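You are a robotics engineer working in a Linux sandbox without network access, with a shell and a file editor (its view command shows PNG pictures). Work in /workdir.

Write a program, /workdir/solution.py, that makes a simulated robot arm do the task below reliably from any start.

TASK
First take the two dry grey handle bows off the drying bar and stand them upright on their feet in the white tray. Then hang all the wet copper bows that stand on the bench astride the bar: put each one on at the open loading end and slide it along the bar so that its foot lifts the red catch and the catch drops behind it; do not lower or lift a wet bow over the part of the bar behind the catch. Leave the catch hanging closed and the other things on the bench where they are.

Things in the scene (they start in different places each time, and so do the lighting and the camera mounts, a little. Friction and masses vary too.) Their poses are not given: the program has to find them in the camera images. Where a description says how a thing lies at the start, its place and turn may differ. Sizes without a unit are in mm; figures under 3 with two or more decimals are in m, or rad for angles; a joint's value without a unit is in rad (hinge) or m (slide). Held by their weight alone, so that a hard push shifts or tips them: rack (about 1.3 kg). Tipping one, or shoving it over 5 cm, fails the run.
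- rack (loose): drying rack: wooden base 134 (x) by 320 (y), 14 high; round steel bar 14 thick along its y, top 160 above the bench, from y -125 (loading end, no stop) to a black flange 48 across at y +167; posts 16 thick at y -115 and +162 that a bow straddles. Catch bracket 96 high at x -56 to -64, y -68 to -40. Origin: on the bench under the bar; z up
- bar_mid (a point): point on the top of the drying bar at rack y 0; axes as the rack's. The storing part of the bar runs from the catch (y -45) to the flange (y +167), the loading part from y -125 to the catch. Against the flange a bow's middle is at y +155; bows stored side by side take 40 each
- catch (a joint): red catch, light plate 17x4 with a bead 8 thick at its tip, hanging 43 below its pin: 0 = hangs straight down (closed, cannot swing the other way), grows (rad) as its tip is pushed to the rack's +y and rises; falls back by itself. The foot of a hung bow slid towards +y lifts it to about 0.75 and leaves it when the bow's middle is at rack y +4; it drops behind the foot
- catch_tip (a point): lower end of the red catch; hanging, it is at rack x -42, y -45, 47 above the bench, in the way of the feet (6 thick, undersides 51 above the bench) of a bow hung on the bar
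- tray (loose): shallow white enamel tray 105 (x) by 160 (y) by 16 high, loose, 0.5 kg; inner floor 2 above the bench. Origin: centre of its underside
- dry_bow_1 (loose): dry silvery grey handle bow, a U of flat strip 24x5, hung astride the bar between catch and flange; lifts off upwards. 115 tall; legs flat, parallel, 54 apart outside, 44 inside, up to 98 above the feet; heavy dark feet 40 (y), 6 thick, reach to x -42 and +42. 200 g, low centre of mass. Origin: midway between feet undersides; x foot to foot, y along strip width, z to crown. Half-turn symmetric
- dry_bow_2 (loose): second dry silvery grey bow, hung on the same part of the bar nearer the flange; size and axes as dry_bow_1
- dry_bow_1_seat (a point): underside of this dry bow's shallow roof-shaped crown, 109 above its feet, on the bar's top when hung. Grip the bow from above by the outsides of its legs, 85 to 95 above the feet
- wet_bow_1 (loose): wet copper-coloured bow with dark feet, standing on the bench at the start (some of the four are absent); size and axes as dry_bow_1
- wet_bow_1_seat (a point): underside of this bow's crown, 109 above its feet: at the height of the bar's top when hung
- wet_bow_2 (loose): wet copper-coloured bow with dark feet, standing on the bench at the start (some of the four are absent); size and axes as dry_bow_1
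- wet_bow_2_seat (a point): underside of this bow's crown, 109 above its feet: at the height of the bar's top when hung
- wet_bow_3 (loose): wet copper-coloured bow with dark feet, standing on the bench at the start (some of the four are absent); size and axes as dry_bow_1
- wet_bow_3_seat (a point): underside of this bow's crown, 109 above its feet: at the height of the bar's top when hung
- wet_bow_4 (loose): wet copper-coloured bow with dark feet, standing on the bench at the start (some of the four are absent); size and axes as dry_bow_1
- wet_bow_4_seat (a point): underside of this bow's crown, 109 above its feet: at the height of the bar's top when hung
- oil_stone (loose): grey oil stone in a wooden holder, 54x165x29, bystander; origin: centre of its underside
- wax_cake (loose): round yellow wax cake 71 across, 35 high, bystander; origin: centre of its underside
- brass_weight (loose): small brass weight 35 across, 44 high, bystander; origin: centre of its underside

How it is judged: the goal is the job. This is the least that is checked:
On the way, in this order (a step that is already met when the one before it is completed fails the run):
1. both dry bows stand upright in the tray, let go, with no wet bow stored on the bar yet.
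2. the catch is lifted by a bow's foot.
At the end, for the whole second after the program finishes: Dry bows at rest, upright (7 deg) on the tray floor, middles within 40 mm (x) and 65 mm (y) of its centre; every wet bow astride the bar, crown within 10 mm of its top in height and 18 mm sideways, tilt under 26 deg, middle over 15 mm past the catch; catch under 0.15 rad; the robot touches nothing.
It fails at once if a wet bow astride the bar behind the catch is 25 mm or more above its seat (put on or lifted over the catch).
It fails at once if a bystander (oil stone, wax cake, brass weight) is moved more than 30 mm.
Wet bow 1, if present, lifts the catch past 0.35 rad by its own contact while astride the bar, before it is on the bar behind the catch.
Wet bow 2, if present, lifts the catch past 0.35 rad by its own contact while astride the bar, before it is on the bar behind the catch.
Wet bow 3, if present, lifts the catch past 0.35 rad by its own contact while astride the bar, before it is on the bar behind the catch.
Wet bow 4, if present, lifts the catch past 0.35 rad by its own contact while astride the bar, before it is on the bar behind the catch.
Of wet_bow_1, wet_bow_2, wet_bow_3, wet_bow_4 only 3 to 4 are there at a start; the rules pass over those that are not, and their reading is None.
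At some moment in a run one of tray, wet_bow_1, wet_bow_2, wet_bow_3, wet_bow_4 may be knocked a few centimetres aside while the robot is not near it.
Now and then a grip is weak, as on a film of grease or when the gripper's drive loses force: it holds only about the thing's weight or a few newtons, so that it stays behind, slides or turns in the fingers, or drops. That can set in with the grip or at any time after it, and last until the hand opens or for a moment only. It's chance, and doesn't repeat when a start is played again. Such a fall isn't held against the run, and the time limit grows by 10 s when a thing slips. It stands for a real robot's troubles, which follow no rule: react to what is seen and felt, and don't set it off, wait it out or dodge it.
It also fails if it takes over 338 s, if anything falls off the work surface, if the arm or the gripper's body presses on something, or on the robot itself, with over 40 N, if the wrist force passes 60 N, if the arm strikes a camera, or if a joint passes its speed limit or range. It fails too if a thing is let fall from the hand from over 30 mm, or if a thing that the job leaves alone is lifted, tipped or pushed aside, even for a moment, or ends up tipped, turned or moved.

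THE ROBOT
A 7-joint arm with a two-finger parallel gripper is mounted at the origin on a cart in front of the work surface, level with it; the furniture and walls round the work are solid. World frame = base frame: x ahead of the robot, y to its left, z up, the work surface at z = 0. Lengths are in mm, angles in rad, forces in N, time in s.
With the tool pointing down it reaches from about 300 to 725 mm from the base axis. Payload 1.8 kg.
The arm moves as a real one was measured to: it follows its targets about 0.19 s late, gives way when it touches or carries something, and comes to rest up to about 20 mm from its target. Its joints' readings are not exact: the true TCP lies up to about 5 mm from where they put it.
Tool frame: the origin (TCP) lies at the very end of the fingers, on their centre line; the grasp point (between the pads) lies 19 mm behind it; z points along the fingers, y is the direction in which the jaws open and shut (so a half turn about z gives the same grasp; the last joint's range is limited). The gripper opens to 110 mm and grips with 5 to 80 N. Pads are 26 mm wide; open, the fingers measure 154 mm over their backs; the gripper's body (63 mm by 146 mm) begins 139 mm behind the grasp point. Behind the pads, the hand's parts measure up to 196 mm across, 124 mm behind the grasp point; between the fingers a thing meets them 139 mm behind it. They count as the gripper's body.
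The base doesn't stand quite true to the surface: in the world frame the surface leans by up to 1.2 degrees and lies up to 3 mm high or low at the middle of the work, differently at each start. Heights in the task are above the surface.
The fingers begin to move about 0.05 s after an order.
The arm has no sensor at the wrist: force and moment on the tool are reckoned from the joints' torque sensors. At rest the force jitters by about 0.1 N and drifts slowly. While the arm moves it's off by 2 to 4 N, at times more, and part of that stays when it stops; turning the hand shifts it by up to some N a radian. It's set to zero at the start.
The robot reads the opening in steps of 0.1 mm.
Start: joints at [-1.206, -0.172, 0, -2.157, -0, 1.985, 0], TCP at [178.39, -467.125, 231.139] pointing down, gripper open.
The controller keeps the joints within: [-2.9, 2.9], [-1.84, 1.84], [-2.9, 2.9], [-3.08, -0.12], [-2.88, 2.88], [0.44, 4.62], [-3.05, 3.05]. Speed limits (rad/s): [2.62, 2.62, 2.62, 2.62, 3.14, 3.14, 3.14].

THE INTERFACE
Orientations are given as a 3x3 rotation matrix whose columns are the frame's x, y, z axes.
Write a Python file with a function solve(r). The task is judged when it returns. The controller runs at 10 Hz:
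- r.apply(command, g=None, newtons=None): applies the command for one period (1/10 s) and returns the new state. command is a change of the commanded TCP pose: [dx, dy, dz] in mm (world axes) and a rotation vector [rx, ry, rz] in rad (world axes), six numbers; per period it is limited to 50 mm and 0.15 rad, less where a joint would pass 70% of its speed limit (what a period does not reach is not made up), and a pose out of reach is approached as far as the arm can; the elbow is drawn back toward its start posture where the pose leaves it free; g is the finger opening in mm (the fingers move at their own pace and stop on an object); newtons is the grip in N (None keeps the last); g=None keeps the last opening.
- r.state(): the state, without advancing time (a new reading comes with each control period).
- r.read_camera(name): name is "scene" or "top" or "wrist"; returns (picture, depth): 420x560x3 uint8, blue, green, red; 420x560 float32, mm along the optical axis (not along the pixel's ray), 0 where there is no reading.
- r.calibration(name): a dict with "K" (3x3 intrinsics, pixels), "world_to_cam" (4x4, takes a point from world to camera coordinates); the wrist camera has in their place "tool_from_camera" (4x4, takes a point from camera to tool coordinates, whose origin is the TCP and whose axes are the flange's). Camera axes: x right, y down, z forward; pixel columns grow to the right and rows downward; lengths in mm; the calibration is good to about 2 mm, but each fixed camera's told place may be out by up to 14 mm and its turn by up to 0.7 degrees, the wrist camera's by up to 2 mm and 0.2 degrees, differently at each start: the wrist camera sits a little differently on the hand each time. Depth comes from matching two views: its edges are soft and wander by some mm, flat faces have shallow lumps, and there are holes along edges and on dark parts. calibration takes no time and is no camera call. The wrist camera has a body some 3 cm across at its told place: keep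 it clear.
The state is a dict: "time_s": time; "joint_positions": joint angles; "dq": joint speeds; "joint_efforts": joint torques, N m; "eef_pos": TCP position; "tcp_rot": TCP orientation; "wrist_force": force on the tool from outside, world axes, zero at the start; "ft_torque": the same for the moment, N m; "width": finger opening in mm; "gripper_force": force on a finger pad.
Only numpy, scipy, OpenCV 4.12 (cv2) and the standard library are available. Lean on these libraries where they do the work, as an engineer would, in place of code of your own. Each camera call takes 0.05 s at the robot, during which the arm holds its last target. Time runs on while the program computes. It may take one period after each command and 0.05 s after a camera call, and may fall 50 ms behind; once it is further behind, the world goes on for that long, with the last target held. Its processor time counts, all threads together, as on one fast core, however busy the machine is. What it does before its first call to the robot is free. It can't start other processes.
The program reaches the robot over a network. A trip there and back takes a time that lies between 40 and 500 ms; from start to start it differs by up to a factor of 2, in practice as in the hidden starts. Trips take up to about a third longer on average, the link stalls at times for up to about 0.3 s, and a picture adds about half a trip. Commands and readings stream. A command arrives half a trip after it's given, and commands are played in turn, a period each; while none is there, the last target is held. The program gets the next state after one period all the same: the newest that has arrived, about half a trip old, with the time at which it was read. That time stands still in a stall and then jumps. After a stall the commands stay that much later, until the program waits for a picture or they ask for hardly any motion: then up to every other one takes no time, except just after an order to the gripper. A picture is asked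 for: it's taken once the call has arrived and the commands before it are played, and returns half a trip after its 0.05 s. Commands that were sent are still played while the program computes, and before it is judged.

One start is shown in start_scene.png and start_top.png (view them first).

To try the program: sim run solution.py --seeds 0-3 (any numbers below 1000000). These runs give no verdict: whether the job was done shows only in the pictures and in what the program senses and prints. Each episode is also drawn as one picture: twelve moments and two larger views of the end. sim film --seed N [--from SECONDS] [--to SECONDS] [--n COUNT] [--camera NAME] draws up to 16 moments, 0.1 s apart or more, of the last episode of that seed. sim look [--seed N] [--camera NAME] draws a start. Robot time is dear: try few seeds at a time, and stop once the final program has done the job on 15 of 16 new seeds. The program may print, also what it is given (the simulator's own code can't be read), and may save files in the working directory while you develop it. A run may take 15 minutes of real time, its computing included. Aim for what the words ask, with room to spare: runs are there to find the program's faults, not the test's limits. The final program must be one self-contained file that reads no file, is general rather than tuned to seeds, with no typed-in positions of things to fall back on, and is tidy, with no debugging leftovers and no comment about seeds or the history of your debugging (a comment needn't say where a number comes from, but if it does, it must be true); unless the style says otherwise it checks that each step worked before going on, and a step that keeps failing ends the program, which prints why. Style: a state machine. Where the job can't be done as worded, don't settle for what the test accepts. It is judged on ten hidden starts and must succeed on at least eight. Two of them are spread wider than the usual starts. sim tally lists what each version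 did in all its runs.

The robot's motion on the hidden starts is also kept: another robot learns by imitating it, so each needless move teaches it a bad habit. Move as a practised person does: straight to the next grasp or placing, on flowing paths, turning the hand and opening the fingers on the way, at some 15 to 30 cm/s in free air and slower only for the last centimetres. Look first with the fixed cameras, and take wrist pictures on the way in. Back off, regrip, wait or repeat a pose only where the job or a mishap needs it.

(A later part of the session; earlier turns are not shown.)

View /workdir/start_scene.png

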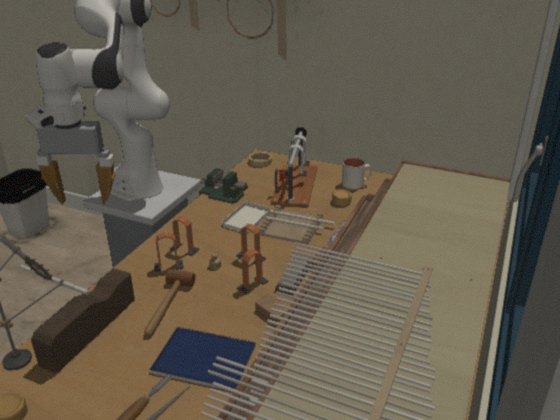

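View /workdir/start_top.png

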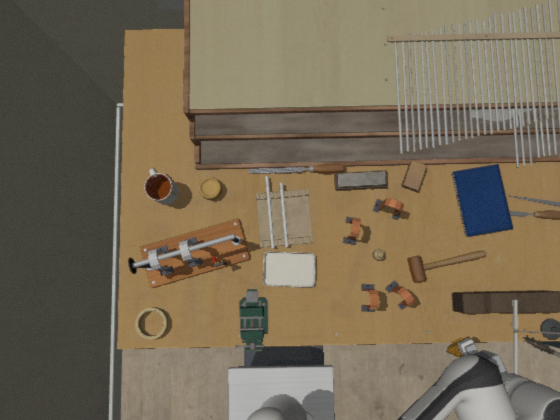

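```bash
cd /workdir && cat p1.py p3.py
```

```bash
cd /workdir && cat p2.py p2b.py; cat h2.py dev.py rk.py mk
```

```text
"""Unload the dry bows into the tray, then thread the wet bows onto the drying bar.

Lengths are in mm and angles in rad. Places are given in the bench frame: the
world frame tilted and shifted so that the measured bench top is z = 0.
"""
from collections import deque
from copy import copy
from dataclasses import dataclass
from functools import cache
from itertools import product

import cv2
import numpy as np
from scipy import ndimage, stats
from scipy.spatial.transform import Rotation

# Bow
BOW_HEIGHT = 115.0
BOW_WIDTH = 54.0
STRIP_WIDTH = 24.0
SEAT_HEIGHT = 109.0
GRIP_HEIGHT = 71.0          # TCP above the feet; the pads' middle is 19 higher

# Rack (y along the bar, towards the flange)
BAR_TOP = 160.0
BAR_START = -125.0
BAR_END = 167.0
CATCH = (-42.0, -45.0)
HUNG_FEET = BAR_TOP - SEAT_HEIGHT

# Tray
TRAY_SIZE = (105.0, 160.0)
TRAY_RIM = 16.0
TRAY_FLOOR = 2.0

# Hand and motion
OPENING = 80.0
GRIP_FORCE = 40.0
PERIOD = 0.1
FAST, MEDIUM, SLOW = 280.0, 150.0, 60.0
ACCELERATION = 550.0
LEVER = 210.0               # mm of travel that count as much as one rad of turn


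class Blocked(Exception):
    """The hand met something that should not be there."""


class GripLost(Exception):
    """The bow is no longer between the pads."""


class WeakGrip(Exception):
    """The pads press with much less than the ordered force."""


def wrap(angle, period=2 * np.pi):
    return (angle + period / 2) % period - period / 2


def distance(a, b):
    return float(np.linalg.norm(a - b))


def turn2d(angle):
    c, s = np.cos(angle), np.sin(angle)
    return np.array([[c, -s], [s, c]])


@dataclass
class Spot:
    """A thing's place on the bench; `heading` is the direction of its y axis."""
    xy: np.ndarray
    heading: float

    def outer(self, x, y):
        return self.xy + turn2d(self.heading - np.pi / 2) @ (x, y)

    def inner(self, xy):
        return (xy - self.xy) @ turn2d(self.heading - np.pi / 2)


@dataclass(eq=False)
class Bow:
    kind: str               # 'dry' or 'wet'
    spot: Spot
    feet: float             # height of the feet's undersides
    hung: bool = False
    half_hidden: bool = False


class Bench:
    """The bench frame, from the plane z = a x + b y + c in world coordinates."""

    def __init__(self, plane=(0.0, 0.0, 0.0)):
        a, b, c = self.plane = np.asarray(plane)
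        self.rot = Rotation.from_rotvec([b, -a, 0.0]).as_matrix()
        self.origin = np.array([0.0, 0.0, c])

    def refit(self, points, bands):
        """The dominant plane near this one, fitted in ever narrower bands."""
        terms = np.c_[points[:, :2], np.ones(len(points))]
        counts, edges = np.histogram(points[:, 2] - terms @ self.plane, 40, (-40, 40))
        if counts.sum() < 500:
            return self
        plane = self.plane + (0, 0, edges[np.argmax(np.convolve(counts, (1, 1, 1), "same"))] + 1)
        for band in bands:
            near = np.abs(points[:, 2] - terms @ plane) < band
            plane = np.linalg.lstsq(terms[near], points[near, 2], rcond=None)[0]
        return Bench(plane)

    def to_world(self, p):
        return self.rot @ p + self.origin

    def from_world(self, p):
        return (p - self.origin) @ self.rot


# --------------------------------------------------------------------------
# Motion
# --------------------------------------------------------------------------

def minus(a, b):
    """The step (mm, rotation vector) from pose b to pose a; a pose is (point, matrix)."""
    return np.r_[a[0] - b[0], Rotation.from_matrix(a[1] @ b[1].T).as_rotvec()]


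def plus(a, step):
    return a[0] + step[:3], Rotation.from_rotvec(step[3:]).as_matrix() @ a[1]


def kinematics(q):
    """TCP pose, and the Jacobians (m, rad) of the TCP and of the flange."""
    links = ((0, 333, 0), (0, 0, -1), (0, 316, 1), (82.5, 0, 1),
             (-82.5, 384, -1), (0, 0, 1), (88, 0, 1))
    frame, axes, origins = np.eye(4), [], []
    for (a, d, sa), angle in zip(links, q):
        ca, c, s = 1 - abs(sa), np.cos(angle), np.sin(angle)
        frame = frame @ np.array([[c, -s, 0, a],
                                  [s * ca, c * ca, -sa, -sa * d],
                                  [s * sa, c * sa, ca, ca * d],
                                  [0, 0, 0, 1]])
        axes.append(frame[:3, 2])
        origins.append(frame[:3, 3])
    axes, origins = np.array(axes), np.array(origins)
    tcp, flange = origins[-1] + 348.3 * axes[-1], origins[-1] + 107.0 * axes[-1]
    jacobians = [np.vstack([np.cross(axes, p - origins).T / 1000, axes.T]) for p in (tcp, flange)]
    return (tcp, frame[:3, :3]), *jacobians


class Compliance:
    """Inverse model of the soft arm: the target that makes it follow a wanted pose.

    The arm is drawn to its target by joint and flange springs, against damping,
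    dry friction and some weight. The figures are fitted to logged free motion.
    """
    REST = np.array([-1.206, -0.172, 0, -2.157, 0, 1.985, 0])
    ELBOW_PULL = 0.0744 * np.array([0, 1, 1, 1, 1, 1, 0])
    JOINT_SPRING = np.diag([40.0, 30, 50, 25, 35, 25, 10])
    JOINT_DAMPING = np.diag([5.6, 7.3, 6.5, 6.3, 3.6, 2.6, 1.4])
    FLANGE_SPRING = np.diag([400.0] * 3 + [14.4] * 3)
    FLANGE_DAMPING = np.diag([39.0] * 3 + [2.15] * 3)
    JOINT_INERTIA = np.diag([0.09, 0.45, 0.08, 0.05, 0.05, 0.04, 0.04])
    FLANGE_INERTIA = np.diag([3.4] * 3 + [0.01] * 3)
    FRICTION = 0.95 * np.array([1.02, 1.11, 0.73, 0.87, 0.81, 0.60, 0.36])
    BIAS = np.array([-0.15, 0.29, 0.16, -0.24, -0.10, -0.12, 0.02])
    SAG = 3.2
    REVERSAL = 0.001       # joint travel over which the friction builds up
    METRES = np.array([1e-3, 1e-3, 1e-3, 1, 1, 1])

    def __init__(self, joints):
        self.joints = np.array(joints)
        self.target = self.REST.copy()
        self.step = np.zeros(7)
        self.drag = np.zeros(7)

    def lead(self, wanted, load):
        """The target pose for the next period; `load` is the carried weight in N."""
        pose, jac, flange = kinematics(self.joints)
        inverse = jac.T @ np.linalg.inv(jac @ jac.T + 1e-4 * np.eye(6))
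        step = inverse @ (minus(wanted, pose) * self.METRES)
        step += inverse @ (minus(wanted, kinematics(self.joints + step)[0]) * self.METRES)
        step *= min(1.0, 0.18 / (np.abs(step).max() + 1e-9))
        free = np.linalg.svd(jac)[2][-1]
        elbow = free @ (self.target + self.ELBOW_PULL * (self.REST - self.target))

        # Of the joint motions that give this step, find the one that the elbow's pull causes.
        spring = self.JOINT_SPRING + flange.T @ self.FLANGE_SPRING @ flange
        damping = self.JOINT_DAMPING + flange.T @ self.FLANGE_DAMPING @ flange
        inertia = self.JOINT_INERTIA + flange.T @ self.FLANGE_INERTIA @ flange
        weight = self.SAG * flange[2] + load * jac[2] - self.BIAS
        steps = step + np.linspace(-0.06, 0.06, 601)[:, None] * free
        drags = np.clip(self.drag + steps / self.REVERSAL, -1, 1)
        torques = ((steps - self.step) @ inertia / PERIOD ** 2 + steps @ damping / PERIOD
                   + drags * self.FRICTION + weight)
        targets = self.joints + steps / 2 + np.linalg.solve(spring, torques.T).T
        best = np.argmin(np.abs(targets @ free - elbow))
        self.joints = self.joints + steps[best]
        self.step, self.drag, self.target = steps[best], drags[best], targets[best]
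        return kinematics(self.target)[0]


@dataclass
class Leg:
    """A straight stretch to `pose`; `blend` rounds the corner at its end."""
    pose: np.ndarray
    speed: float = FAST
    blend: float = 0.0


def pose_of(xy, z, yaw, pitch=0.0, roll=0.0):
    """A hand pose: TCP, heading of the tool's x axis, turn about the jaw axis, its slant."""
    return np.array([xy[0], xy[1], z, yaw, pitch, roll])


def at_height(pose, z):
    return pose_of(pose, z, *pose[3:])


def tool_axes(pose):
    return Rotation.from_euler("ZXY", [pose[3], np.pi + pose[5], pose[4]]).as_matrix()


def wrist_point(pose):
    return pose[:3] - 350 * tool_axes(pose)[:, 2]


def travel(step):
    step = np.asarray(step)
    return np.maximum(np.linalg.norm(step[..., :3], axis=-1),
                      LEVER * np.linalg.norm(step[..., 3:], axis=-1))


def plan_path(start, legs):
    """One pose per period along the legs, with rounded corners, from rest to rest."""
    corners, kept = [start], []
    for leg in legs:
        if travel(leg.pose - corners[-1]) > 0.3:
            corners.append(leg.pose)
            kept.append(leg)
    if not kept:
        return []
    lengths = travel(np.diff(corners, axis=0))
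    points, limits, used = [start], [0.0], 0.0
    for i, leg in enumerate(kept):
        a, b = corners[i], corners[i + 1]
        last = i + 1 == len(kept)
        back = 0.0 if last else min(leg.blend, lengths[i] - used)
        entry = b + (a - b) * back / lengths[i]
        count = int(np.ceil(travel(entry - points[-1]) / 1.5 - 0.01))
        points.extend(np.linspace(points[-1], entry, count + 1)[1:])
        limits.extend([leg.speed] * count)
        used = 0.0
        if back > 0.5:
            share = 0.9 if i + 2 == len(kept) else 0.5
            used = min(leg.blend, share * lengths[i + 1])
            out = b + (corners[i + 2] - b) * used / lengths[i + 1]
            t = np.linspace(0, 1, int((back + used) / 1.5) + 3)[1:, None]
            points.extend((1 - t) ** 2 * entry + 2 * t * (1 - t) * b + t ** 2 * out)
            limits.extend(leg.speed + t[:, 0] * (kept[i + 1].speed - leg.speed))
    points, speed = np.array(points), np.array(limits)
    steps = np.diff(points, axis=0)
    ds = np.maximum(travel(steps), 1e-6)
    bend = np.linalg.norm(np.diff(steps[:, :3] / ds[:, None], axis=0), axis=1) / ds[1:]
    speed[1:-1] = np.minimum(speed[1:-1], np.sqrt(1.6 * ACCELERATION / (bend + 1e-6)))
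    speed[-1] = 0.0
    for i in range(1, len(speed)):
        speed[i] = min(speed[i], np.sqrt(speed[i - 1] ** 2 + 2 * ACCELERATION * ds[i - 1]))
    for i in range(len(speed) - 2, -1, -1):
        speed[i] = min(speed[i], np.sqrt(speed[i + 1] ** 2 + 2 * ACCELERATION * ds[i]))
    times = np.r_[0, np.cumsum(2 * ds / np.maximum(speed[1:] + speed[:-1], 20.0))]
    ticks = np.linspace(0, times[-1], int(np.ceil(times[-1] / PERIOD)) + 1)[1:]
    return np.stack([np.interp(ticks, times, column) for column in points.T], axis=1)


class Arm:
    """Streams smooth paths to the robot and watches the grip and the wrist force."""

    WEIGHT = np.array([1, 1, 1, LEVER, LEVER, LEVER])
    TRIM_LIMIT = np.array([10, 10, 10, 0.03, 0.03, 0.03])
    JOINTS_LOW = np.array([-2.6, -1.5, -2.6, -2.85, -2.5, 0.8, -2.9])
    JOINTS_HIGH = np.array([2.6, 1.5, 2.6, -0.6, 2.5, 4.2, 2.9])
    WRIST_RADIUS = 290.0
    FORCE_LIMIT = 24.0
    SMOOTH = 0.6            # share of the remaining way that is asked for in a period
    GAIN = 0.12

    def __init__(self, robot):
        self.robot = robot
        self.state = robot.state()
        self.bench = Bench()
        point, rot = self.measured()
        self.pose = pose_of(point, point[2], np.arctan2(rot[1, 0], rot[0, 0]))
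        self.model = Compliance(self.state["joint_positions"])
        self.sent = kinematics(Compliance.REST)[0]
        self.trail = deque([self.measured()] * 8, maxlen=8)
        self.trim = np.zeros(6)
        self.opening = None
        self.holding = False
        self.held_width = BOW_WIDTH
        self.closed_at = 0.0

    def in_world(self, pose):
        return self.bench.to_world(pose[:3]), self.bench.rot @ tool_axes(pose)

    def wanted(self):
        return self.in_world(self.pose)

    def measured(self):
        return self.state["eef_pos"], self.state["tcp_rot"]

    def position(self):
        return self.bench.from_world(self.state["eef_pos"])

    def speed(self):
        twist = kinematics(self.state["joint_positions"])[1] @ self.state["dq"]
        return np.linalg.norm(twist / Compliance.METRES * self.WEIGHT)

    def rebase(self, bench):
        self.pose = np.r_[bench.from_world(self.wanted()[0]), self.pose[3:]]
        self.bench = bench

    def correct(self):
        """Integrate the error to the nearest point of the path of a round trip ago."""
        here = self.measured()
        errors = np.array([minus(p, here) for p in list(self.trail)[:-1]]) * self.WEIGHT
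        spans = np.diff(errors, axis=0)
        t = np.clip(-(errors[:-1] * spans).sum(1) / ((spans ** 2).sum(1) + 1e-9), 0, 1)
        nearest = errors[:-1] + t[:, None] * spans
        error = np.clip(nearest[np.argmin((nearest ** 2).sum(1))], -5, 5)
        error -= np.clip(error, -0.5, 0.5)
        pace = np.linalg.norm(spans, axis=1).max() / PERIOD
        step = error / self.WEIGHT * self.GAIN / (1 + (pace / 150) ** 4)
        self.trim = np.clip(0.99 * self.trim + step, -self.TRIM_LIMIT, self.TRIM_LIMIT)

    def tick(self, pose=None, correct=True, guard=True):
        """Send one period's command."""
        if pose is not None:
            self.pose = pose
        last = self.trail[-1]
        self.trail.append(plus(last, self.SMOOTH * minus(self.wanted(), last)))
        target = self.model.lead(plus(self.trail[-1], self.trim), 2.0 * self.holding)
        step = minus(target, self.sent)
        step[:3] *= min(1.0, 49 / (np.linalg.norm(step[:3]) + 1e-9))
        step[3:] *= min(1.0, 0.149 / (np.linalg.norm(step[3:]) + 1e-9))
        self.sent = plus(self.sent, step)
        before = self.state["time_s"]
        self.state = self.robot.apply(step, self.opening, GRIP_FORCE)
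        if correct and self.state["time_s"] > before:
            self.correct()
        if not guard:
            return
        if self.holding and self.state["width"] < self.held_width - 12:
            self.holding = False
            self.pose = at_height(self.pose, max(self.pose[2], self.position()[2]))
            raise GripLost
        if np.linalg.norm(self.state["wrist_force"]) > self.FORCE_LIMIT:
            raise Blocked

    def move(self, *legs, watch=None):
        for pose in plan_path(self.pose, legs):
            self.tick(pose)
            if watch:
                watch()

    def can_follow(self, legs):
        """True if the path keeps the joints well within their limits and the wrist off the base."""
        model = copy(self.model)
        for pose in plan_path(self.pose, legs):
            model.lead(self.in_world(pose), 0.0)
            if (np.any((model.joints < self.JOINTS_LOW) | (model.joints > self.JOINTS_HIGH))
                    or np.abs(model.step).max() > 1.6 * PERIOD
                    or np.hypot(*wrist_point(pose)[:2]) < self.WRIST_RADIUS):
                return False
        return True

    def error(self):
        """What is left to go, in the tool's axes."""
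        point, rot = self.wanted()
        return (point - self.state["eef_pos"]) @ rot

    def settle(self, tolerance, periods=15):
        """Wait, for a limited time, until the hand has arrived."""
        for _ in range(periods):
            if np.all(np.abs(self.error()) < tolerance):
                return
            self.tick()

    def steady(self):
< truncated lines 390-655 >
...self.bow.kind]
        for other in self.todo + self.placed:
            twin = min(seen, key=lambda b: distance(b.spot.xy, other.spot.xy), default=None)
            if twin and other.kind == twin.kind and distance(twin.spot.xy, other.spot.xy) < 20:
                other.spot = twin.spot
                seen.remove(twin)
        bow = min(seen, key=lambda b: distance(b.spot.xy, self.site), default=None)
        if bow is None or distance(bow.spot.xy, self.site) > radius:
            return False
        self.bow = bow
        return True

    def grip(self):
        """Come down round the bow and close on its legs."""
        bow = self.bow
        self.arm.opening = OPENING
        yaw = self.rack_yaw() if bow.hung else hand_yaw(bow.spot, self.arm.pose[3], 2.95)
        clear = self.RACK_CLEAR - 10 if bow.hung else bow.feet + BOW_HEIGHT + 10
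        self.descend(pose_of(bow.spot.xy, bow.feet + GRIP_HEIGHT, yaw), clear)
        self.arm.settle((3, 4, 9))
        if not self.arm.close():
            return self.mishap(f"the fingers closed to {self.arm.state['width']:.0f} mm")
        self.picked = self.arm.pose.copy()
        if bow.kind == "dry":
            if bow.hung:
                self.bar_point = bow.spot.xy
            return self.carry_to_tray
        if bow.hung:
            self.grasp = Grasp(np.array([0.0, 0.0, GRIP_HEIGHT]), 0.0)
            return self.slide
        return self.carry_to_rack

    def tray_place(self):
        """A free place in the tray, and the hand's yaw for it."""
        yaw = hand_yaw(self.tray, self.rack_yaw())
        tray = Spot(self.tray.xy, yaw)
        y = 29.0
        if self.placed:
            taken = tray.inner(self.placed[0].spot.xy)[1]
            y = np.clip(taken - 58 if taken > -2 else taken + 58, -48, 48)
        return tray.outer(0, y), yaw

    def standing_in_tray(self, view):
        return [bow for bow in find_standing(view, 200)
                if bow.kind == "dry" and bow.feet < TRAY_FLOOR + 4.5
                and np.all(np.abs(self.tray.inner(bow.spot.xy)) < (14, 62))]

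    def carry_to_tray(self):
        """Bring the dry bow over the tray; measure the tray and the grasp."""
        xy, yaw = self.tray_place()
        self.transit(pose_of(xy, self.BENCH_CLEAR + GRIP_HEIGHT, yaw), self.watch_grip)
        view = self.look()
        self.grasp, tray = measure_grasp(view), refine_tray(view, self.tray)
        if self.grasp is None or tray is None:
            self.fail("the tray isn't seen" if tray is None else "the bow isn't seen in the hand")
            return self.carry_to_tray
        moved = distance(tray.xy, self.tray.xy) > 20
        for bow in self.placed:
            bow.spot = Spot(tray.outer(*self.tray.inner(bow.spot.xy)), tray.heading)
            for seen in find_standing(view, 200):
                if seen.kind == "dry" and distance(seen.spot.xy, tray.xy) < 70:
                    bow.spot = seen.spot
        self.tray = tray
        if moved:
            self.fail("the tray has been moved")
            return self.carry_to_tray
        return self.stand_in_tray

    def stand_in_tray(self):
        """Set the dry bow down, let go and see that it stands."""
        xy, yaw = self.tray_place()
        self.descend(self.grasp.hand_pose(xy, TRAY_FLOOR, yaw), 120 + GRIP_HEIGHT)
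        self.arm.settle((3, 3, 3.5))
        self.arm.release()
        standing = self.standing_in_tray(self.look(settled=True))
        for bow in standing:
            if distance(bow.spot.xy, xy) < 10:
                self.placed.append(bow)
                self.report("a dry bow stands in the tray")
                return self.choose if len(standing) >= len(self.placed) else self.check_tray
        return self.mishap("the dry bow doesn't stand on the tray's floor")

    def carry_to_rack(self):
        """Line the wet bow up before the loading end; measure the bar and the grasp."""
        self.transit(pose_of(self.rack.outer(0, self.ENTRY), self.BENCH_CLEAR + GRIP_HEIGHT,
                             self.rack_yaw()), self.watch_grip)
        view = self.look()
        self.grasp = measure_grasp(view)
        if self.grasp is None:
            self.fail("the bow isn't seen in the hand")
            return self.carry_to_rack
        if not self.update_rack(view):
            self.fail("the bar's loading end isn't seen")
            return self.carry_to_rack
        if self.drift is None:
            # The joint readings' error changes along the bar, so a point of it that was
            # measured from above lies a little beside the line that is seen from here.
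            x, y = self.rack.inner(self.bar_point)
            self.drift = float(np.clip(x / max(y - self.ENTRY, 150), -0.025, 0.025))
        return self.slide

    def slide(self):
        """Thread the wet bow on, slide it under the catch to its place and let go."""
        slot = self.slots[0]

        def at(y, lift):
            aside = 0.0 if self.bow.hung else self.drift * (y - self.ENTRY)
            return self.grasp.hand_pose(self.rack.outer(aside, y),
                                        self.bar_top - SEAT_HEIGHT + lift, self.rack_yaw())

        if self.bow.hung:
            start = Leg(at(self.rack.inner(self.bow.spot.xy)[1] + 4, 1.5), SLOW, 2)
        else:
            start = Leg(at(-102, 2.0), MEDIUM, 28)
        self.arm.move(start, Leg(at(slot - 15, 2.0), MEDIUM), Leg(at(slot, 1.0), SLOW))
        self.arm.settle((2.5, 4, 4))
        self.arm.release()
        for bow in find_hung(self.look(settled=True), self.rack):
            if bow.kind == "wet" and -10 < self.rack.inner(bow.spot.xy)[1] - slot < 20:
                self.slots.pop(0)
                self.report("a wet bow hangs behind the catch")
                return self.choose
        return self.mishap("the wet bow isn't at its place on the bar")

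    def put_back(self):
        """Lower a weakly held bow to where it came from, to grip it anew."""
        self.fail("the grip is weak")
        self.site = self.bow.spot.xy
        self.arm.move(Leg(at_height(self.picked, self.picked[2] + 2), MEDIUM))
        self.arm.settle((4, 4, 4), 8)
        self.arm.release()
        return self.grip if self.identify(self.look(settled=True), 25) else self.recover

    def recover(self):
        """Let go, rise and look for the bow: at the site, then behind and beyond it."""
        self.arm.release()
        bearing = np.arctan2(self.site[1], self.site[0])
        yaw = np.clip(self.arm.pose[3], bearing - 2.4, bearing + 2.4)
        for ahead in (-45, -220, 120):
            xy = Spot(self.site, yaw).outer(0, ahead)
            xy *= np.clip(np.linalg.norm(xy), 340, 640) / np.linalg.norm(xy)
            self.transit(pose_of(xy, 270, yaw))
            view = self.look()
            if self.identify(view, 280):
                near = distance(self.bow.spot.xy, xy) < 120 and not self.bow.half_hidden
                return self.grip if near else self.approach
            fallen = find_fallen(view, self.site, self.bow.kind)
            if fallen:
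                self.report(f"the {self.bow.kind} bow has fallen over")
                self.fallen = view, fallen
                return self.set_upright
        raise GiveUp(f"the {self.bow.kind} bow isn't found in a pose in which it can be gripped")

    def obstacles(self, view, fallen):
        """A height map of everything on the bench but the fallen bow."""
        chart = HeightMap((450.0, 0.0), 720, 6.0)
        chart.draw(self.overview + np.r_[self.shift, 0])
        chart.draw(view.points[view.valid & ~view.hand])
        chart.cells = np.where(np.isinf(chart.cells), ndimage.maximum_filter(chart.cells, 3),
                               chart.cells)
        chart.fill(Spot(fallen.spot.outer(0, 60), fallen.spot.heading),
                   fallen.width() / 2 + 8, 66, 0.0)
        for bow in self.todo + self.placed:
            chart.fill(bow.spot, 36, 20, bow.feet + BOW_HEIGHT)
        return chart

    def free_places(self, chart, near):
        """Middles of bare stretches of bench, the nearest first."""
        places = chart.places()
        in_tray = (np.abs(self.tray.inner(places)) < np.divide(TRAY_SIZE, 2)).all(axis=-1)
        bare = (np.abs(ndimage.median_filter(chart.cells, 3)) < 9) & ~in_tray
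        room = ndimage.distance_transform_edt(bare) * chart.cell
        radius = np.linalg.norm(places, axis=-1)
        good = (room > 56) & (radius > 340) & (radius < 640) & ~self.over_rack(
            places.reshape(-1, 2)).reshape(radius.shape)
        chosen = []
        for xy in sorted(places[good], key=lambda xy: distance(xy, near)):
            if all(distance(xy, other) > 45 for other in chosen):
                chosen.append(xy)
        return chosen[:12]

    def plan_righting(self, chart, fallen):
        """The ways down to a fallen bow, on to a free place and away from it, or None.

        The quarter turn is shared out: the hand leans one way when it grips and the
        other way when it sets down. Where the arm can't lean so, the bow is first laid
        down in a better place.
        """
        def rated(pose, least_radius, most_overlap):
            """The pose, with its yaw within the last joint's range, and its cost."""
            x, y, _ = wrist_point(pose)
            bearing = np.arctan2(y, x)
            pose = pose_of(pose, pose[2], bearing + wrap(pose[3] - bearing), *pose[4:])
            if least_radius < np.hypot(x, y) < 740:
                overlap = chart.overlap(pose, fallen.opening())
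                if overlap <= most_overlap:
                    return pose, 60 * overlap + 150 * pose[4] ** 2
            return pose, np.inf

        holds = []
        for hold in product((64, 32, 80), (0.7, 0.45, 0.25, 0.05, -0.3), (False, True)):
            grip, cost = rated(fallen.grip_pose(hold), Arm.WRIST_RADIUS, 80)
            cost += 50 * abs(grip[3] - self.arm.pose[3]) + 8 * abs(hold[0] - 64) - 300 * hold[1]
            if cost < np.inf:
                holds.append((cost, hold, grip))

        options = [], []
        places = self.free_places(chart, fallen.spot.xy)
        for first, hold, grip in sorted(holds, key=lambda option: option[0])[:8]:
            tight = chart.overlap(grip, fallen.opening()) > 10
            down = [Leg(at_height(grip, 215), 200, 50),
                    Leg(at_height(grip, grip[2] + (100 if tight else 15)), MEDIUM), Leg(grip, SLOW)]
            if not self.arm.can_follow(down):
                continue
            for xy, heading in product(places, np.radians(np.arange(0, 360, 30))):
                for pose_for, choices in zip((fallen.standing_pose, fallen.lying_pose), options):
                    stand, second = rated(pose_for(Spot(xy, heading), hold), 370, 0)
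                    if second < np.inf:
                        choices.append((first + second + travel(stand - grip), down, stand, xy))

        upright, lying = (sorted(choices, key=lambda option: option[0]) for choices in options)
        lying = [option for option in lying if 400 < np.linalg.norm(option[3]) < 560]
        for _, down, stand, xy in upright[:25] + lying[:15]:
            grip = down[-1].pose
            crosses = self.over_rack(np.linspace(grip[:2], stand[:2], 20)).any()
            clear = (self.RACK_CLEAR if crosses else self.BENCH_CLEAR) + 70
            on = [Leg(at_height(grip, clear), MEDIUM, 50), Leg(at_height(stand, clear), 180, 50),
                  Leg(at_height(stand, stand[2] + 15), MEDIUM), Leg(stand, 40)]
            yaw = hand_yaw(Spot(xy, stand[3] + np.pi / 2 * fallen.on_edge), stand[3])
            away = [Leg(at_height(stand, 160), MEDIUM, 25), Leg(pose_of(xy, 175, yaw), 200)]
            if self.arm.can_follow(down + on + away):
                return down, on, away
        return None

    def set_upright(self):
        """Pick the fallen bow up, turn it and stand it on a free place of the bench."""
        view, fallen = self.fallen
        plan = self.plan_righting(self.obstacles(view, fallen), fallen)
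        if plan is None:
            raise GiveUp("the arm can't reach the fallen bow in a way that lets it be stood up")
        down, on, away = plan
        self.arm.opening = fallen.opening()
        self.arm.move(*down)
        self.arm.settle((3, 3, 3), 10)
        if not self.arm.close(fallen.width()):
            return self.mishap("the fingers missed the fallen bow")
        self.arm.move(*on)
        self.arm.settle((4, 4, 4), 6)
        self.arm.release()
        self.arm.move(*away)
        self.site = self.arm.pose[:2]
        if self.identify(self.look(), 90):
            return self.grip
        self.fail("the bow isn't upright yet")
        return self.recover

    def check_result(self):
        """Lift the hand clear and check the bar, the catch, the tray and the bench."""
        self.transit(pose_of(self.rack.outer(0, 24), 250, self.rack_yaw()))
        view = self.look()
        self.update_rack(view)
        hung = find_hung(view, self.rack)
        if hung and (self.rack.inner(hung[0].spot.xy)[1] < 10 or catch_is_raised(view, self.rack)):
            self.fail("the catch hasn't dropped behind the last bow")
            self.bow = hung[0]
            self.slots = [max(24.0, self.rack.inner(self.bow.spot.xy)[1] + 8)]
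            return self.grip
        if len(hung) < self.wet_count:
            raise GiveUp(f"only {len(hung)} of {self.wet_count} wet bows are seen on the bar")
        view = self.look_from_top()
        standing = find_standing(view, 30)
        self.todo = [bow for bow in standing if bow.kind == "wet" and bow.feet < 15]
        if self.todo:
            if self.wet_count + len(self.todo) > 4:
                raise GiveUp("more copper things stand on the bench than the bar has room for")
            self.wet_count += len(self.todo)
            self.slots = [24.0] * len(self.todo)
            return self.choose
        in_tray = [bow for bow in standing if distance(bow.spot.xy, self.tray.xy) < 110]
        return self.finish if len(in_tray) >= 2 else self.check_tray

    def check_tray(self):
        """The last picture didn't show both dry bows in the tray: look from above it."""
        yaw = hand_yaw(self.tray, self.rack_yaw())
        self.transit(pose_of(Spot(self.tray.xy, yaw).outer(0, -45), 230, yaw))
        view = self.look()
        self.tray = refine_tray(view, self.tray) or self.tray
        self.placed = self.standing_in_tray(view)
        if len(self.placed) >= 2:
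            return self.choose if self.todo else self.finish
        self.bow, self.site = Bow("dry", self.tray, 0.0), self.tray.xy
        self.fail("a dry bow no longer stands in the tray")
        return self.recover

    def finish(self):
        self.report(f"done: 2 dry bows stand in the tray, {self.wet_count} wet bows hang behind the catch")
        return None


def solve(r):
    job = Job(r)
    try:
        job.run()
    except GiveUp as reason:
        job.report(f"giving up: {reason}")
```

```text
class View:
    """A picture with each pixel's place in the bench frame."""

    def __init__(self, frames, intrinsics, world_from_camera, bench, bands):
        image, depth = frames[0], frames[1].astype(np.float32)
        self.K = intrinsics
        rows, cols = np.indices(depth.shape, dtype=np.float32)
        k = intrinsics.astype(np.float32)
        self.in_camera = np.dstack([(cols - k[0, 2]) / k[0, 0] * depth,
                                    (rows - k[1, 2]) / k[1, 1] * depth, depth])
        self.valid = depth > 0
        rot, eye = world_from_camera[:3, :3], world_from_camera[:3, 3]
        sample = self.in_camera[::5, ::5][self.valid[::5, ::5]] @ rot.T + eye
        self.bench = bench.refit(sample[in_reach(sample)], bands) if bands else bench
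        self.bench_from_camera = np.c_[self.bench.rot.T @ rot, self.bench.from_world(eye)]
        self.points = cv2.transform(self.in_camera, self.bench_from_camera)
        self.height = self.points[..., 2]
        self.hsv = cv2.cvtColor(cv2.blur(image, (3, 3)), cv2.COLOR_BGR2HSV)
        self.hand = np.zeros_like(self.valid)

    def between(self, low, high):
        return self.valid & ~self.hand & (self.height > low) & (self.height < high)

    def blobs(self, mask, least):
        """Pixel indices of the connected patches; missing pixels don't split them."""
        _, labels = cv2.connectedComponents(grown(mask, 1).view(np.uint8))
        groups = ndimage.value_indices(labels * mask, ignore_value=0)
        return [pixels for pixels in groups.values() if len(pixels[0]) >= least]

    def kind(self, pixels):
        """'wet' for copper, 'dry' for silvery grey, else None."""
        hue, saturation, _ = np.median(self.hsv[pixels], axis=0)
        if saturation > 105 and hue < 17:
            return "wet"
        return "dry" if saturation < 45 else None

    def red(self):
        hue, saturation = self.hsv[..., 0], self.hsv[..., 1]
        return ((hue < 7) | (hue > 172)) & (saturation > 150)

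    def shows(self, point):
        """The height of what is seen in a point's direction; None if that isn't in view."""
        ray = self.K @ ((point - self.bench_from_camera[:, 3]) @ self.bench_from_camera[:, :3])
        col, row = np.round(ray[:2] / ray[2]).astype(int)
        if min(col, row) < 2:
            return None
        patch = np.s_[row - 2:row + 3, col - 2:col + 3]
        heights = self.height[patch][self.valid[patch] & ~self.hand[patch]]
        return float(np.median(heights)) if len(heights) > 5 else None

    def plan(self, values, spot, z, half, cell):
        """Resample a per-pixel quantity onto a square round a spot, at height z."""
        rot, eye = self.bench_from_camera[:, :3], self.bench_from_camera[:, 3]
        axes = np.r_[cell * turn2d(spot.heading - np.pi / 2), [[0, 0]]]
        homography = self.K @ rot.T @ np.c_[axes, np.r_[spot.outer(-half, -half), z] - eye]
        size = int(2 * half / cell) + 1
        return cv2.warpPerspective(values, homography, (size, size),
                                   flags=cv2.INTER_LINEAR | cv2.WARP_INVERSE_MAP)


class WristView(View):
    """A wrist picture, which also knows which pixels show the hand."""

    def __init__(self, frames, calibration, state, bench, bands):
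        world_from_tool = np.c_[state["tcp_rot"], state["eef_pos"]]
        mount = calibration["tool_from_camera"]
        super().__init__(frames, calibration["K"], world_from_tool @ mount, bench, bands)
        self.in_tool = cv2.transform(self.in_camera, mount[:3])
        x, y, z = np.moveaxis(self.in_tool, -1, 0)
        fingers = (z < 8) & (np.abs(y) > state["width"] / 2 - 1) & (np.abs(x) < 30)
        self.hand = grown(self.valid & (fingers | (z < -100)), 4)


def grown(mask, pixels):
    kernel = np.ones((2 * pixels + 1,) * 2, np.uint8)
    return cv2.dilate(mask.view(np.uint8), kernel).view(bool)


def in_reach(points):
    radius = np.hypot(points[..., 0], points[..., 1])
    return (points[..., 0] > 200) & (radius > 250) & (radius < 800)


def long_axis(xy):
    """Middle, direction, length and breadth of an evenly filled oblong patch."""
    xy = xy.astype(float)
    spread, axes = np.linalg.eigh(np.cov(xy.T))
    breadth, length = np.sqrt(12 * np.maximum(spread, 0))
    return xy.mean(axis=0), np.arctan2(axes[1, 1], axes[0, 1]), length, breadth


def middle(values, margin=3):
    return float(np.mean(np.percentile(values, (margin, 100 - margin))))


def find_standing(view, least):
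    """The upright bows on the bench, in the tray or on other low things."""
    bows = []
    rim = grown(view.hand, 2)
    rim[[0, -1]] = rim[:, [0, -1]] = True
    for pixels in view.blobs(view.between(92, 146) & in_reach(view.points), least):
        points = view.points[pixels]
        top = np.percentile(points[:, 2], 85)
        crown = points[points[:, 2] > top - 12]
        xy, direction, length, breadth = long_axis(crown[:, :2])
        kind = view.kind(pixels)
        if kind and top > 103 and 24 < length < 68 and 6 < breadth < min(36, 0.8 * length):
            bows.append(Bow(kind, Spot(xy, direction + np.pi / 2), top - BOW_HEIGHT + 0.5,
                            half_hidden=rim[pixels].any()))
    return bows


def find_rack(view):
    """The rack in an overhead picture: a long, high line with the catch at its -x side."""
    for pixels in view.blobs(view.between(135, 190) & in_reach(view.points), 150):
        xy = view.points[pixels][:, :2]
        centre, direction, _, breadth = long_axis(xy)
        start, end = np.percentile(Spot(centre, direction).inner(xy)[:, 1], (0.5, 99.5))
        if not (250 < end - start < 360 and breadth < 80):
            continue
        line = Spot(Spot(centre, direction).outer(0, (start + end) / 2), direction)
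        back = -(BAR_START + BAR_END + 5) / 2
        choices = [Spot(line.outer(0, back), direction),
                   Spot(line.outer(0, -back), direction + np.pi)]
        raised = view.points[view.between(55, 115)][:, :2]
        red = view.points[view.red() & view.valid][:, :2]

        def signs_of_catch(rack):
            bracket = np.abs(rack.inner(raised) - (-58, -52)) < (12, 24)
            plate = np.abs(rack.inner(red) - CATCH) < (18, 25)
            return bracket.all(axis=1).sum() + 2 * plate.all(axis=1).sum()

        return max(choices, key=signs_of_catch)
    return None


def refine_rack(view, rack):
    """From the bare bar: the rack's pose, the bar's height and whether its end was seen."""
    points = view.points[view.between(146, 172)].astype(float)
    for reach in (60, 32):
        x, y = rack.inner(points[:, :2]).T
        near = (np.abs(x) < reach) & (y > BAR_START - 60) & (y < BAR_END + 40)
        cuts = []
        for (index,) in ndimage.value_indices((y[near] // 5).astype(int)).values():
            cut_x, cut_y, cut_z = x[near][index], y[near][index], points[near, 2][index]
            top = np.percentile(cut_z, 85)
            if len(index) > 20 and 8 < np.ptp(cut_x) < 21 and abs(top - BAR_TOP) < 6:
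                cuts.append((cut_x[cut_z > top - 4].mean(), cut_y.mean(), top))
        if len(cuts) < 8:
            return None
        cut_x, cut_y, tops = np.array(cuts).T
        slope, offset = stats.theilslopes(cut_x, cut_y, method="joint")[:2]
        rack = Spot(rack.outer(offset, 0), rack.heading - np.arctan(slope))
    x, y = rack.inner(points[:, :2]).T
    start = np.percentile(y[(np.abs(x) < 6) & (y > BAR_START - 60)], 0.3)
    ground = view.shows(np.r_[rack.outer(0, start - 8), BAR_TOP])
    covered = ((np.abs(x) > 11) & (np.abs(x) < 19) & (y > start) & (y < start + 15)).sum() > 25
    end_seen = ground is not None and ground < 130 and not covered and abs(start - BAR_START) < 55
    if end_seen:
        rack = Spot(rack.outer(0, start - BAR_START), rack.heading)
    return rack, float(np.median(tops)), end_seen


def find_hung(view, rack):
    """The bows astride the bar, from the loading end on."""
    mask = view.between(152, 174)
    x, y = rack.inner(view.points[mask][:, :2]).T
    wings = (np.abs(x) > 11) & (np.abs(x) < 20) & (y > BAR_START - 12) & (y < BAR_END - 2)
    edges = np.arange(BAR_START - 12, BAR_END + 2, 2)
    left, right = (np.histogram(y[wings & side], edges)[0] for side in (x < 0, x > 0))
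    runs, _ = ndimage.label(ndimage.uniform_filter1d(np.minimum(left, right) * 1.0, 3) > 4)
    bows = []
    for (run,) in ndimage.find_objects(runs):
        start, end = edges[run.start] - 2, edges[run.stop] + 2
        count = max(1, round((end - start + 8) / 38))
        borders = np.linspace(start, end, count + 1)
        for low, high in zip(borders, borders[1:]):
            inside = wings & (y > low) & (y < high)
            kind = view.kind(tuple(index[inside] for index in np.nonzero(mask)))
            if kind and high - low > 16:
                spot = Spot(rack.outer(0, middle(y[inside])), rack.heading)
                bows.append(Bow(kind, spot, HUNG_FEET, hung=True))
    return bows


def catch_is_raised(view, rack):
    """True if the red catch is seen reaching out along the bar."""
    x, y = rack.inner(view.points[view.red() & view.between(40, 100)][:, :2]).T
    plate = (np.abs(x - CATCH[0]) < 8) & (np.abs(y - CATCH[1]) < 45)
    return plate.sum() > 30 and np.percentile(y[plate], 90) > CATCH[1] + 12


def find_tray(view):
    """The tray in an overhead picture: a level, colourless patch of its size."""
    level = np.abs(cv2.medianBlur(np.ascontiguousarray(view.height), 5)) < 10
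    pale = level & in_reach(view.points) & (view.hsv[..., 1] < 48) & (view.hsv[..., 2] > 55)
    pale = cv2.morphologyEx(pale.view(np.uint8), cv2.MORPH_CLOSE, np.ones((3, 3), np.uint8))
    pale = cv2.morphologyEx(pale, cv2.MORPH_OPEN, np.ones((11, 11), np.uint8)).view(bool)
    best, tray = 60.0, None
    for pixels in view.blobs(pale & view.valid, 500):
        centre, direction, length, breadth = long_axis(view.points[pixels][:, :2])
        misfit = distance(np.array([breadth, length]), TRAY_SIZE)
        if misfit < best:
            best, tray = misfit, Spot(centre, direction)
    return tray


def refine_tray(view, tray):
    """Match the tray's outline to the border of its colourless patch and to its rim."""
    low = ~grown(view.hand | view.between(32, 500), 3)
    pale = np.clip((62 - view.hsv[..., 1].astype(np.float32)) / 25, -1, 1) * low
    rim = np.where(low & view.valid, np.clip(view.height, 0, 9) / 9, 0).astype(np.float32)
    for cell, search, turns in ((3.0, 84, np.linspace(-0.6, 0.6, 13)),
                                (1.0, 7, np.linspace(-0.07, 0.07, 11))):
        half = np.array(TRAY_SIZE) / 2
        grid = np.abs(np.mgrid[-90:90.1:cell, -90:90.1:cell])
        corner = np.dstack([grid[1], grid[0]]) - half + 12
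        outside = (np.linalg.norm(np.maximum(corner, 0), axis=2)
                   + np.minimum(corner.max(axis=2), 0) - 12)
        edge = (-outside / 3 * np.exp(-outside ** 2 / 32)).astype(np.float32)
        ridge = (outside + 1.5) ** 2 / (2 + cell) ** 2
        ridge = ((1 - ridge) * np.exp(-ridge / 2)).astype(np.float32)
        best = (-np.inf, None)
        for turn in turns:
            guess = Spot(tray.xy, tray.heading + turn)
            score = sum(cv2.matchTemplate(view.plan(seen, guess, TRAY_RIM - 2, 90 + search, cell),
                                          shape, cv2.TM_CCORR)
                        for seen, shape in ((pale, edge), (rim, ridge))) * cell ** 2
            _, peak, _, (col, row) = cv2.minMaxLoc(score)
            if peak > best[0]:
                best = peak, Spot(guess.outer(col * cell - search, row * cell - search),
                                  guess.heading)
        tray = best[1]
    return tray if best[0] > 1200 else None


@dataclass
class Grasp:
    """Where the held bow's origin lies in the tool frame, and its turn about the jaw axis."""
    feet: np.ndarray
    tilt: float

    def hand_pose(self, xy, z, yaw):
        """The hand pose that holds the bow upright with its feet at (xy, z)."""
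        pose = pose_of(xy, z, yaw, -self.tilt)
        pose[:3] -= tool_axes(pose) @ self.feet
        return pose


def measure_grasp(view):
    """How the bow sits between the fingers; None if it isn't there."""
    x, y, z = view.in_tool[view.valid & (view.in_tool[..., 2] < 125)].astype(float).T
    crown = (np.abs(y) < 9) & (np.abs(x) < 45) & (z > -80) & (z < 10)
    if crown.sum() < 250:
        return None
    crown &= np.abs(z - np.median(z[crown])) < 12
    crown_x = middle(x[crown])
    core = crown & (np.abs(x - crown_x) < 8)
    if core.sum() < 100:
        return None
    slope, crown_z = np.polyfit(x[core] - crown_x, z[core], 1)
    crown_z -= 0.7
    tilt, side = -np.arctan(slope), 0.0
    feet = (np.abs(z - crown_z - 108) < 14) & (np.abs(y) > 18) & (np.abs(y) < 50) & (np.abs(x) < 70)
    if min((feet & (y < 0)).sum(), (feet & (y > 0)).sum()) > 60:
        toes = np.percentile(x[feet], 97)
        from_feet = np.arcsin(np.clip((toes - 19 - crown_x) / 109, -1, 1))
        if abs(from_feet - tilt) < 0.12:
            tilt, side = from_feet, middle(y[feet], 2)
    return Grasp(np.array([crown_x + BOW_HEIGHT * np.sin(tilt), side,
                           crown_z + BOW_HEIGHT * np.cos(tilt)]), tilt)


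@cache
def hand_outline(opening):
    """Points on the outside of fingers, body, camera and wrist, in the tool frame."""
    points = []
    for back in range(0, 141, 10):
        points += product((-13, 13), (opening / 2, opening / 2 + 5 + 0.25 * back), (-back,))
    points += product((-40, 0, 40), (0, 30, 60, 85), (-150, -185, -220))
    points += product((65, 100), (0, 35), (-195, -245))
    points += product((-65, 0, 65), (0, 65), (-250, -290))
    points += product((-120, -60, 0, 60, 120), (0, 60, 120), (-330, -400))
    return np.vstack([points, np.multiply(points, (1, -1, 1))])


class HeightMap:
    """The greatest height seen over each cell of a square of the bench."""

    def __init__(self, centre, half, cell):
        self.corner, self.cell = np.asarray(centre) - half, cell
        self.cells = np.full((int(2 * half / cell),) * 2, -np.inf, np.float32)

    def index(self, xy):
        ij = np.floor((xy - self.corner) / self.cell).astype(int)
        return tuple(np.moveaxis(np.clip(ij, 0, len(self.cells) - 1), -1, 0))

    def places(self):
        return self.corner + self.cell * (np.moveaxis(np.indices(self.cells.shape), 0, -1) + 0.5)

    def draw(self, points):
        """Enter measured points; they replace what their cells held before."""
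        index = self.index(points[:, :2])
        self.cells[index] = -np.inf
        np.maximum.at(self.cells, index, points[:, 2])

    def overlap(self, pose, opening):
        """How far the hand at a pose would reach down into the things on the bench."""
        points = pose[:3] + hand_outline(opening) @ tool_axes(pose).T
        return max(0.0, float((self.cells[self.index(points[:, :2])] - points[:, 2]).max()))

    def fill(self, spot, half_x, half_y, height):
        inside = np.abs(spot.inner(self.places())) < (half_x, half_y)
        self.cells[inside.all(axis=-1)] = height


@dataclass
class Fallen:
    """A bow that lies down. The spot is at its feet, heading for its crown."""
    spot: Spot
    on_edge: bool           # one leg above the other; otherwise both lie side by side
    height: float           # of its middle line at the feet
    slope: float            # angle at which that line rises towards the crown
    roll: float             # angle at which it falls towards its right

    def width(self):
        """What the fingers close on."""
        return STRIP_WIDTH if self.on_edge else BOW_WIDTH

    def opening(self):
        return self.width() + 22

    def hand_pose(self, spot, height, slope, roll, hold):
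        """The hand's pose on this bow when the bow's middle line is as given.

        `hold` is the TCP's distance from the feet, the tool's angle from straight down
        towards the feet while the bow lies, and whether the hand is turned round.
        """
        along, tilt, flip = hold
        ahead, up = turn2d(slope) @ (along, 8.0 if self.on_edge else -4.0)
        sign = -1 if flip else 1
        return pose_of(spot.outer(0, ahead), height + up, spot.heading + np.pi * flip,
                       sign * (slope - self.slope - tilt), sign * roll)

    def grip_pose(self, hold):
        return self.hand_pose(self.spot, self.height, self.slope, self.roll, hold)

    def standing_pose(self, spot, hold):
        """The bow is on the edge of its feet, so near upright that it rights itself."""
        lean, half_foot = (0.4, 42.0) if self.on_edge else (0.18, 20.0)
        return self.hand_pose(spot, half_foot * np.sin(lean) - 1.5, np.pi / 2 - lean, 0.0, hold)

    def lying_pose(self, spot, hold):
        """The bow lies on the bench as it lies now, with its middle at the spot."""
        height, slope = (42.0, -0.15) if self.on_edge else (20.0, -0.07)
        return self.hand_pose(Spot(spot.outer(0, -55), spot.heading), height, slope, 0.0, hold)


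def stroke(*corners):
    """Points 3 mm apart along a polyline."""
    return np.vstack([np.linspace(a, b, int(np.hypot(*np.subtract(a, b)) / 3) + 1)
                      for a, b in zip(corners, corners[1:])])


def mirrored(points):
    return np.vstack([points, points * (-1, 1)])


# What a fallen bow covers and leaves free, seen from above: (weight, points).
FLAT_SHAPE = ((0.6, mirrored(stroke((24.5, 8), (24.5, 96)))),
              (0.25, mirrored(stroke((23, 101), (15, 108), (0, 112)))),
              (0.15, mirrored(stroke((26, 3), (40, 3)))),
              (-0.4, mirrored(stroke((13, 3), (13, 92)))),
              (-0.4, mirrored(stroke((37, 18), (37, 100), (20, 121), (0, 124)))),
              (-0.2, mirrored(stroke((0, -9), (40, -9)))))
EDGE_SHAPE = ((0.7, mirrored(stroke((8, 3), (8, 105)))),
              (0.3, stroke((0, 3), (0, 105))),
              (-0.6, mirrored(stroke((19, 16), (19, 92)))),
              (-0.2, stroke((-8, -8), (8, -8))),
              (-0.2, stroke((-8, 116), (8, 116))))


def match_shape(chart, evidence, shape, least):
    """Scores and spots of the places where a shape fits the evidence."""
    size = int(130 / chart.cell)
    best = np.full(evidence.shape, -1, np.float32)
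    headings = np.zeros(evidence.shape)
    evidence = cv2.GaussianBlur(evidence.astype(np.float32), (0, 0), 0.8)
    for heading in np.radians(np.arange(0, 360, 4)):
        kernel = np.zeros((2 * size + 1,) * 2, np.float32)
        for weight, points in shape:
            ij = np.round(points @ turn2d(heading - np.pi / 2).T / chart.cell).astype(int) + size
            np.add.at(kernel, tuple(ij.T), weight / len(points))
        score = cv2.filter2D(evidence, -1, kernel, borderType=cv2.BORDER_CONSTANT)
        headings[score > best] = heading
        best = np.maximum(best, score)
    peaks = np.argwhere((best > least) & (best == ndimage.maximum_filter(best, 15)))
    places = chart.places()
    return [(best[i, j], Spot(places[i, j], headings[i, j])) for i, j in peaks]


def find_fallen(view, site, kind):
    """A bow of the given kind that lies near the site."""
    mask = view.between(-10, 112) & ~grown(view.between(112, 500), 3)
    points, hsv = view.points[mask], view.hsv[mask]
    chart = HeightMap(site, 260, 2.5)
    chart.draw(points)
    heights = np.maximum(chart.cells, 0)
    heights = np.where(np.isinf(chart.cells), ndimage.median_filter(heights, 3), heights)
    ridges = ndimage.white_tophat(heights, 7)
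    matches = [(score, spot, False) for score, spot in
               match_shape(chart, np.clip((ridges - 4) / 8, 0, 1), FLAT_SHAPE, 0.58)]
    matches += [(score, spot, True) for score, spot in
                match_shape(chart, np.clip((heights - 38) / 10, 0, 1), EDGE_SHAPE, 0.71)]
    for _, spot, on_edge in sorted(matches, key=lambda match: -match[0]):
        x, y = spot.inner(points[:, :2]).T
        legs = [np.abs(x) < 8] if on_edge else [np.abs(x - side) < 4 for side in (-24.5, 24.5)]
        masks = [[leg & (y > start) & (y < end)
                  for start, end in ((-4, 10), (15, 45), (63, 93), (98, 112))] for leg in legs]
        tops = np.array([[np.percentile(points[mask, 2], 85) if mask.sum() > 5 else np.nan
                          for mask in row] for row in masks])
        first, near, far, last = tops.mean(axis=0)
        if np.isnan(near + far) or abs(far - near) > 22:
            continue
        lit = np.any([row[i] & (points[:, 2] > top[i] - 5)
                      for row, top in zip(masks, tops) for i in (1, 2)], axis=0)
        hue, saturation, _ = np.percentile(hsv[lit], 30, axis=0)
        if not (saturation < 50 if kind == "dry" else saturation > 90 and hue < 15):
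            continue
        if on_edge and last - far > first - near:       # the foot sticks up at the other end
            spot, near, far = Spot(spot.outer(0, 108), spot.heading + np.pi), far, near
        rise = (far - near) / 48
        height = near - 30 * rise - (28 if on_edge else 10)
        roll = np.arctan((tops[0, 1:3] - tops[-1, 1:3]).mean() / 49)
        return Fallen(spot, on_edge, height, np.arctan(rise), roll)
    return None
_H=dict(done=set(),t=0)
_J=[None];_ji=Job.__init__
def _jinit(self,r):_ji(self,r);_J[0]=self
Job.__init__=_jinit
def _hook(s,g,n):
    j=_J[0]
    if j is None or j.picked is None: return g,n
    key=len(j.placed)*10+len(j.slots)
    if _H['t']>0:_H['t']-=1;return _H['g'],n
    if j.arm.holding and key not in _H['done']:
        k=j.wet_count-len(j.slots);odd=int(j.wet_count==4)
        if _TAG[0]=='slide': go=j.rack.inner(j.arm.pose[:2])[1]>([-20,-85,60,-120] if odd else [-50,5,-140])[k];t=3
        elif _TAG[0]=='stand_in_tray': go=j.arm.pose[2]<(110 if j.placed else 170);t=1
        else: go=False
        if go:_H['done'].add(key);_H['t']=t;_H['g']=64.;print('   DROP',j.bow.kind,j.arm.pose[2].round(),j.rack.inner(j.arm.pose[:2]).round());return 64.,n
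    return g,n


# ---- development recorder ----
import pickle as _pk, os as _os
_solve=solve
class _Rec:
    def __init__(s,r): s.r=r;s.log=[];s.pics=[]
    def state(s): return s.r.state()
    def calibration(s,n): return s.r.calibration(n)
    def apply(s,c,g=None,newtons=None):
        g,newtons=_hook(s,g,newtons)
        st=s.r.apply(c,g,newtons);a=_ARM[0]
        s.log.append(dict(c=np.array(c),g=g,s=st,want=a.wanted(),sent=a.sent,trim=a.trim.copy(),drag=a.model.drag.copy(),pose=a.pose.copy(),tag=_TAG[0]));return st
    def read_camera(s,n):
        f=s.r.read_camera(n);s.pics.append(dict(name=n,f=(f[0],f[1]),s=s.r.state(),i=len(s.log),tag=_TAG[0]));return f
_ARM=[None];_TAG=['']
def _hook(s,g,n): return g,n
_ai=Arm.__init__
def _init(self,r): _ai(self,r);_ARM[0]=self
Arm.__init__=_init
def solve(r):
    R=_Rec(r)
    try: _solve(R)
    finally:
        k=int(r.calibration('top')['world_to_cam'][2,3]*1000)%100000
        print('REC',k)
        _pk.dump(dict(log=R.log,pics=R.pics,cal={n:r.calibration(n) for n in ('top','wrist','scene')}),open('data/r%d.pkl'%k,'wb'))
def _tag(n):
    f=getattr(Job,n)
    def g(self,*a):
        _TAG[0]=n
        if n in('slide','stand_in_tray') and (abs(self.grasp.tilt)>.04 or np.abs(self.grasp.feet-(-1.5,0,71)).max()>3.5):print('   grasp',self.grasp.feet.round(1),round(np.degrees(self.grasp.tilt),1),'rack',self.rack.xy.round(1),round(np.degrees(self.rack.heading),1),round(self.bar_top,1))
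        return f(self,*a)
    setattr(Job,n,g)
for _n in 'survey inspect_rack approach grip carry_to_tray stand_in_tray carry_to_rack slide recover check_result set_upright put_back check_tray'.split():
    if hasattr(Job,_n):_tag(_n)
from u import *
from solution import *
import sys
np.set_printoptions(precision=1)
for n in sys.argv[1:]:
  d=pickle.load(open(f'data/r{n}.pkl','rb'));c=d['cal']['top']
  v=View(d['pics'][0]['f'],c['K'],np.linalg.inv(c['world_to_cam']),Bench(),(22,14,9,6,4,4));rack=find_rack(v);b=v.bench;r0=None
  for p in d['pics']:
    if p['name']=='wrist' and p['tag'] in('inspect_rack','check_result','carry_to_rack','recover'):
        v=WristView(p['f'],d['cal']['wrist'],p['s'],b,(7,4,3,2.5));r=refine_rack(v,rack)
        if r:rack=r[0];r0=r0 or rack;print(n,round(p['s']['time_s'],1),p['tag'],r0.inner(rack.xy),round(np.degrees(rack.heading-r0.heading),1),r[2])
cat p1.py p2.py p2b.py p3.py > solution.py; cat solution.py dev.py $1 > t.py
```

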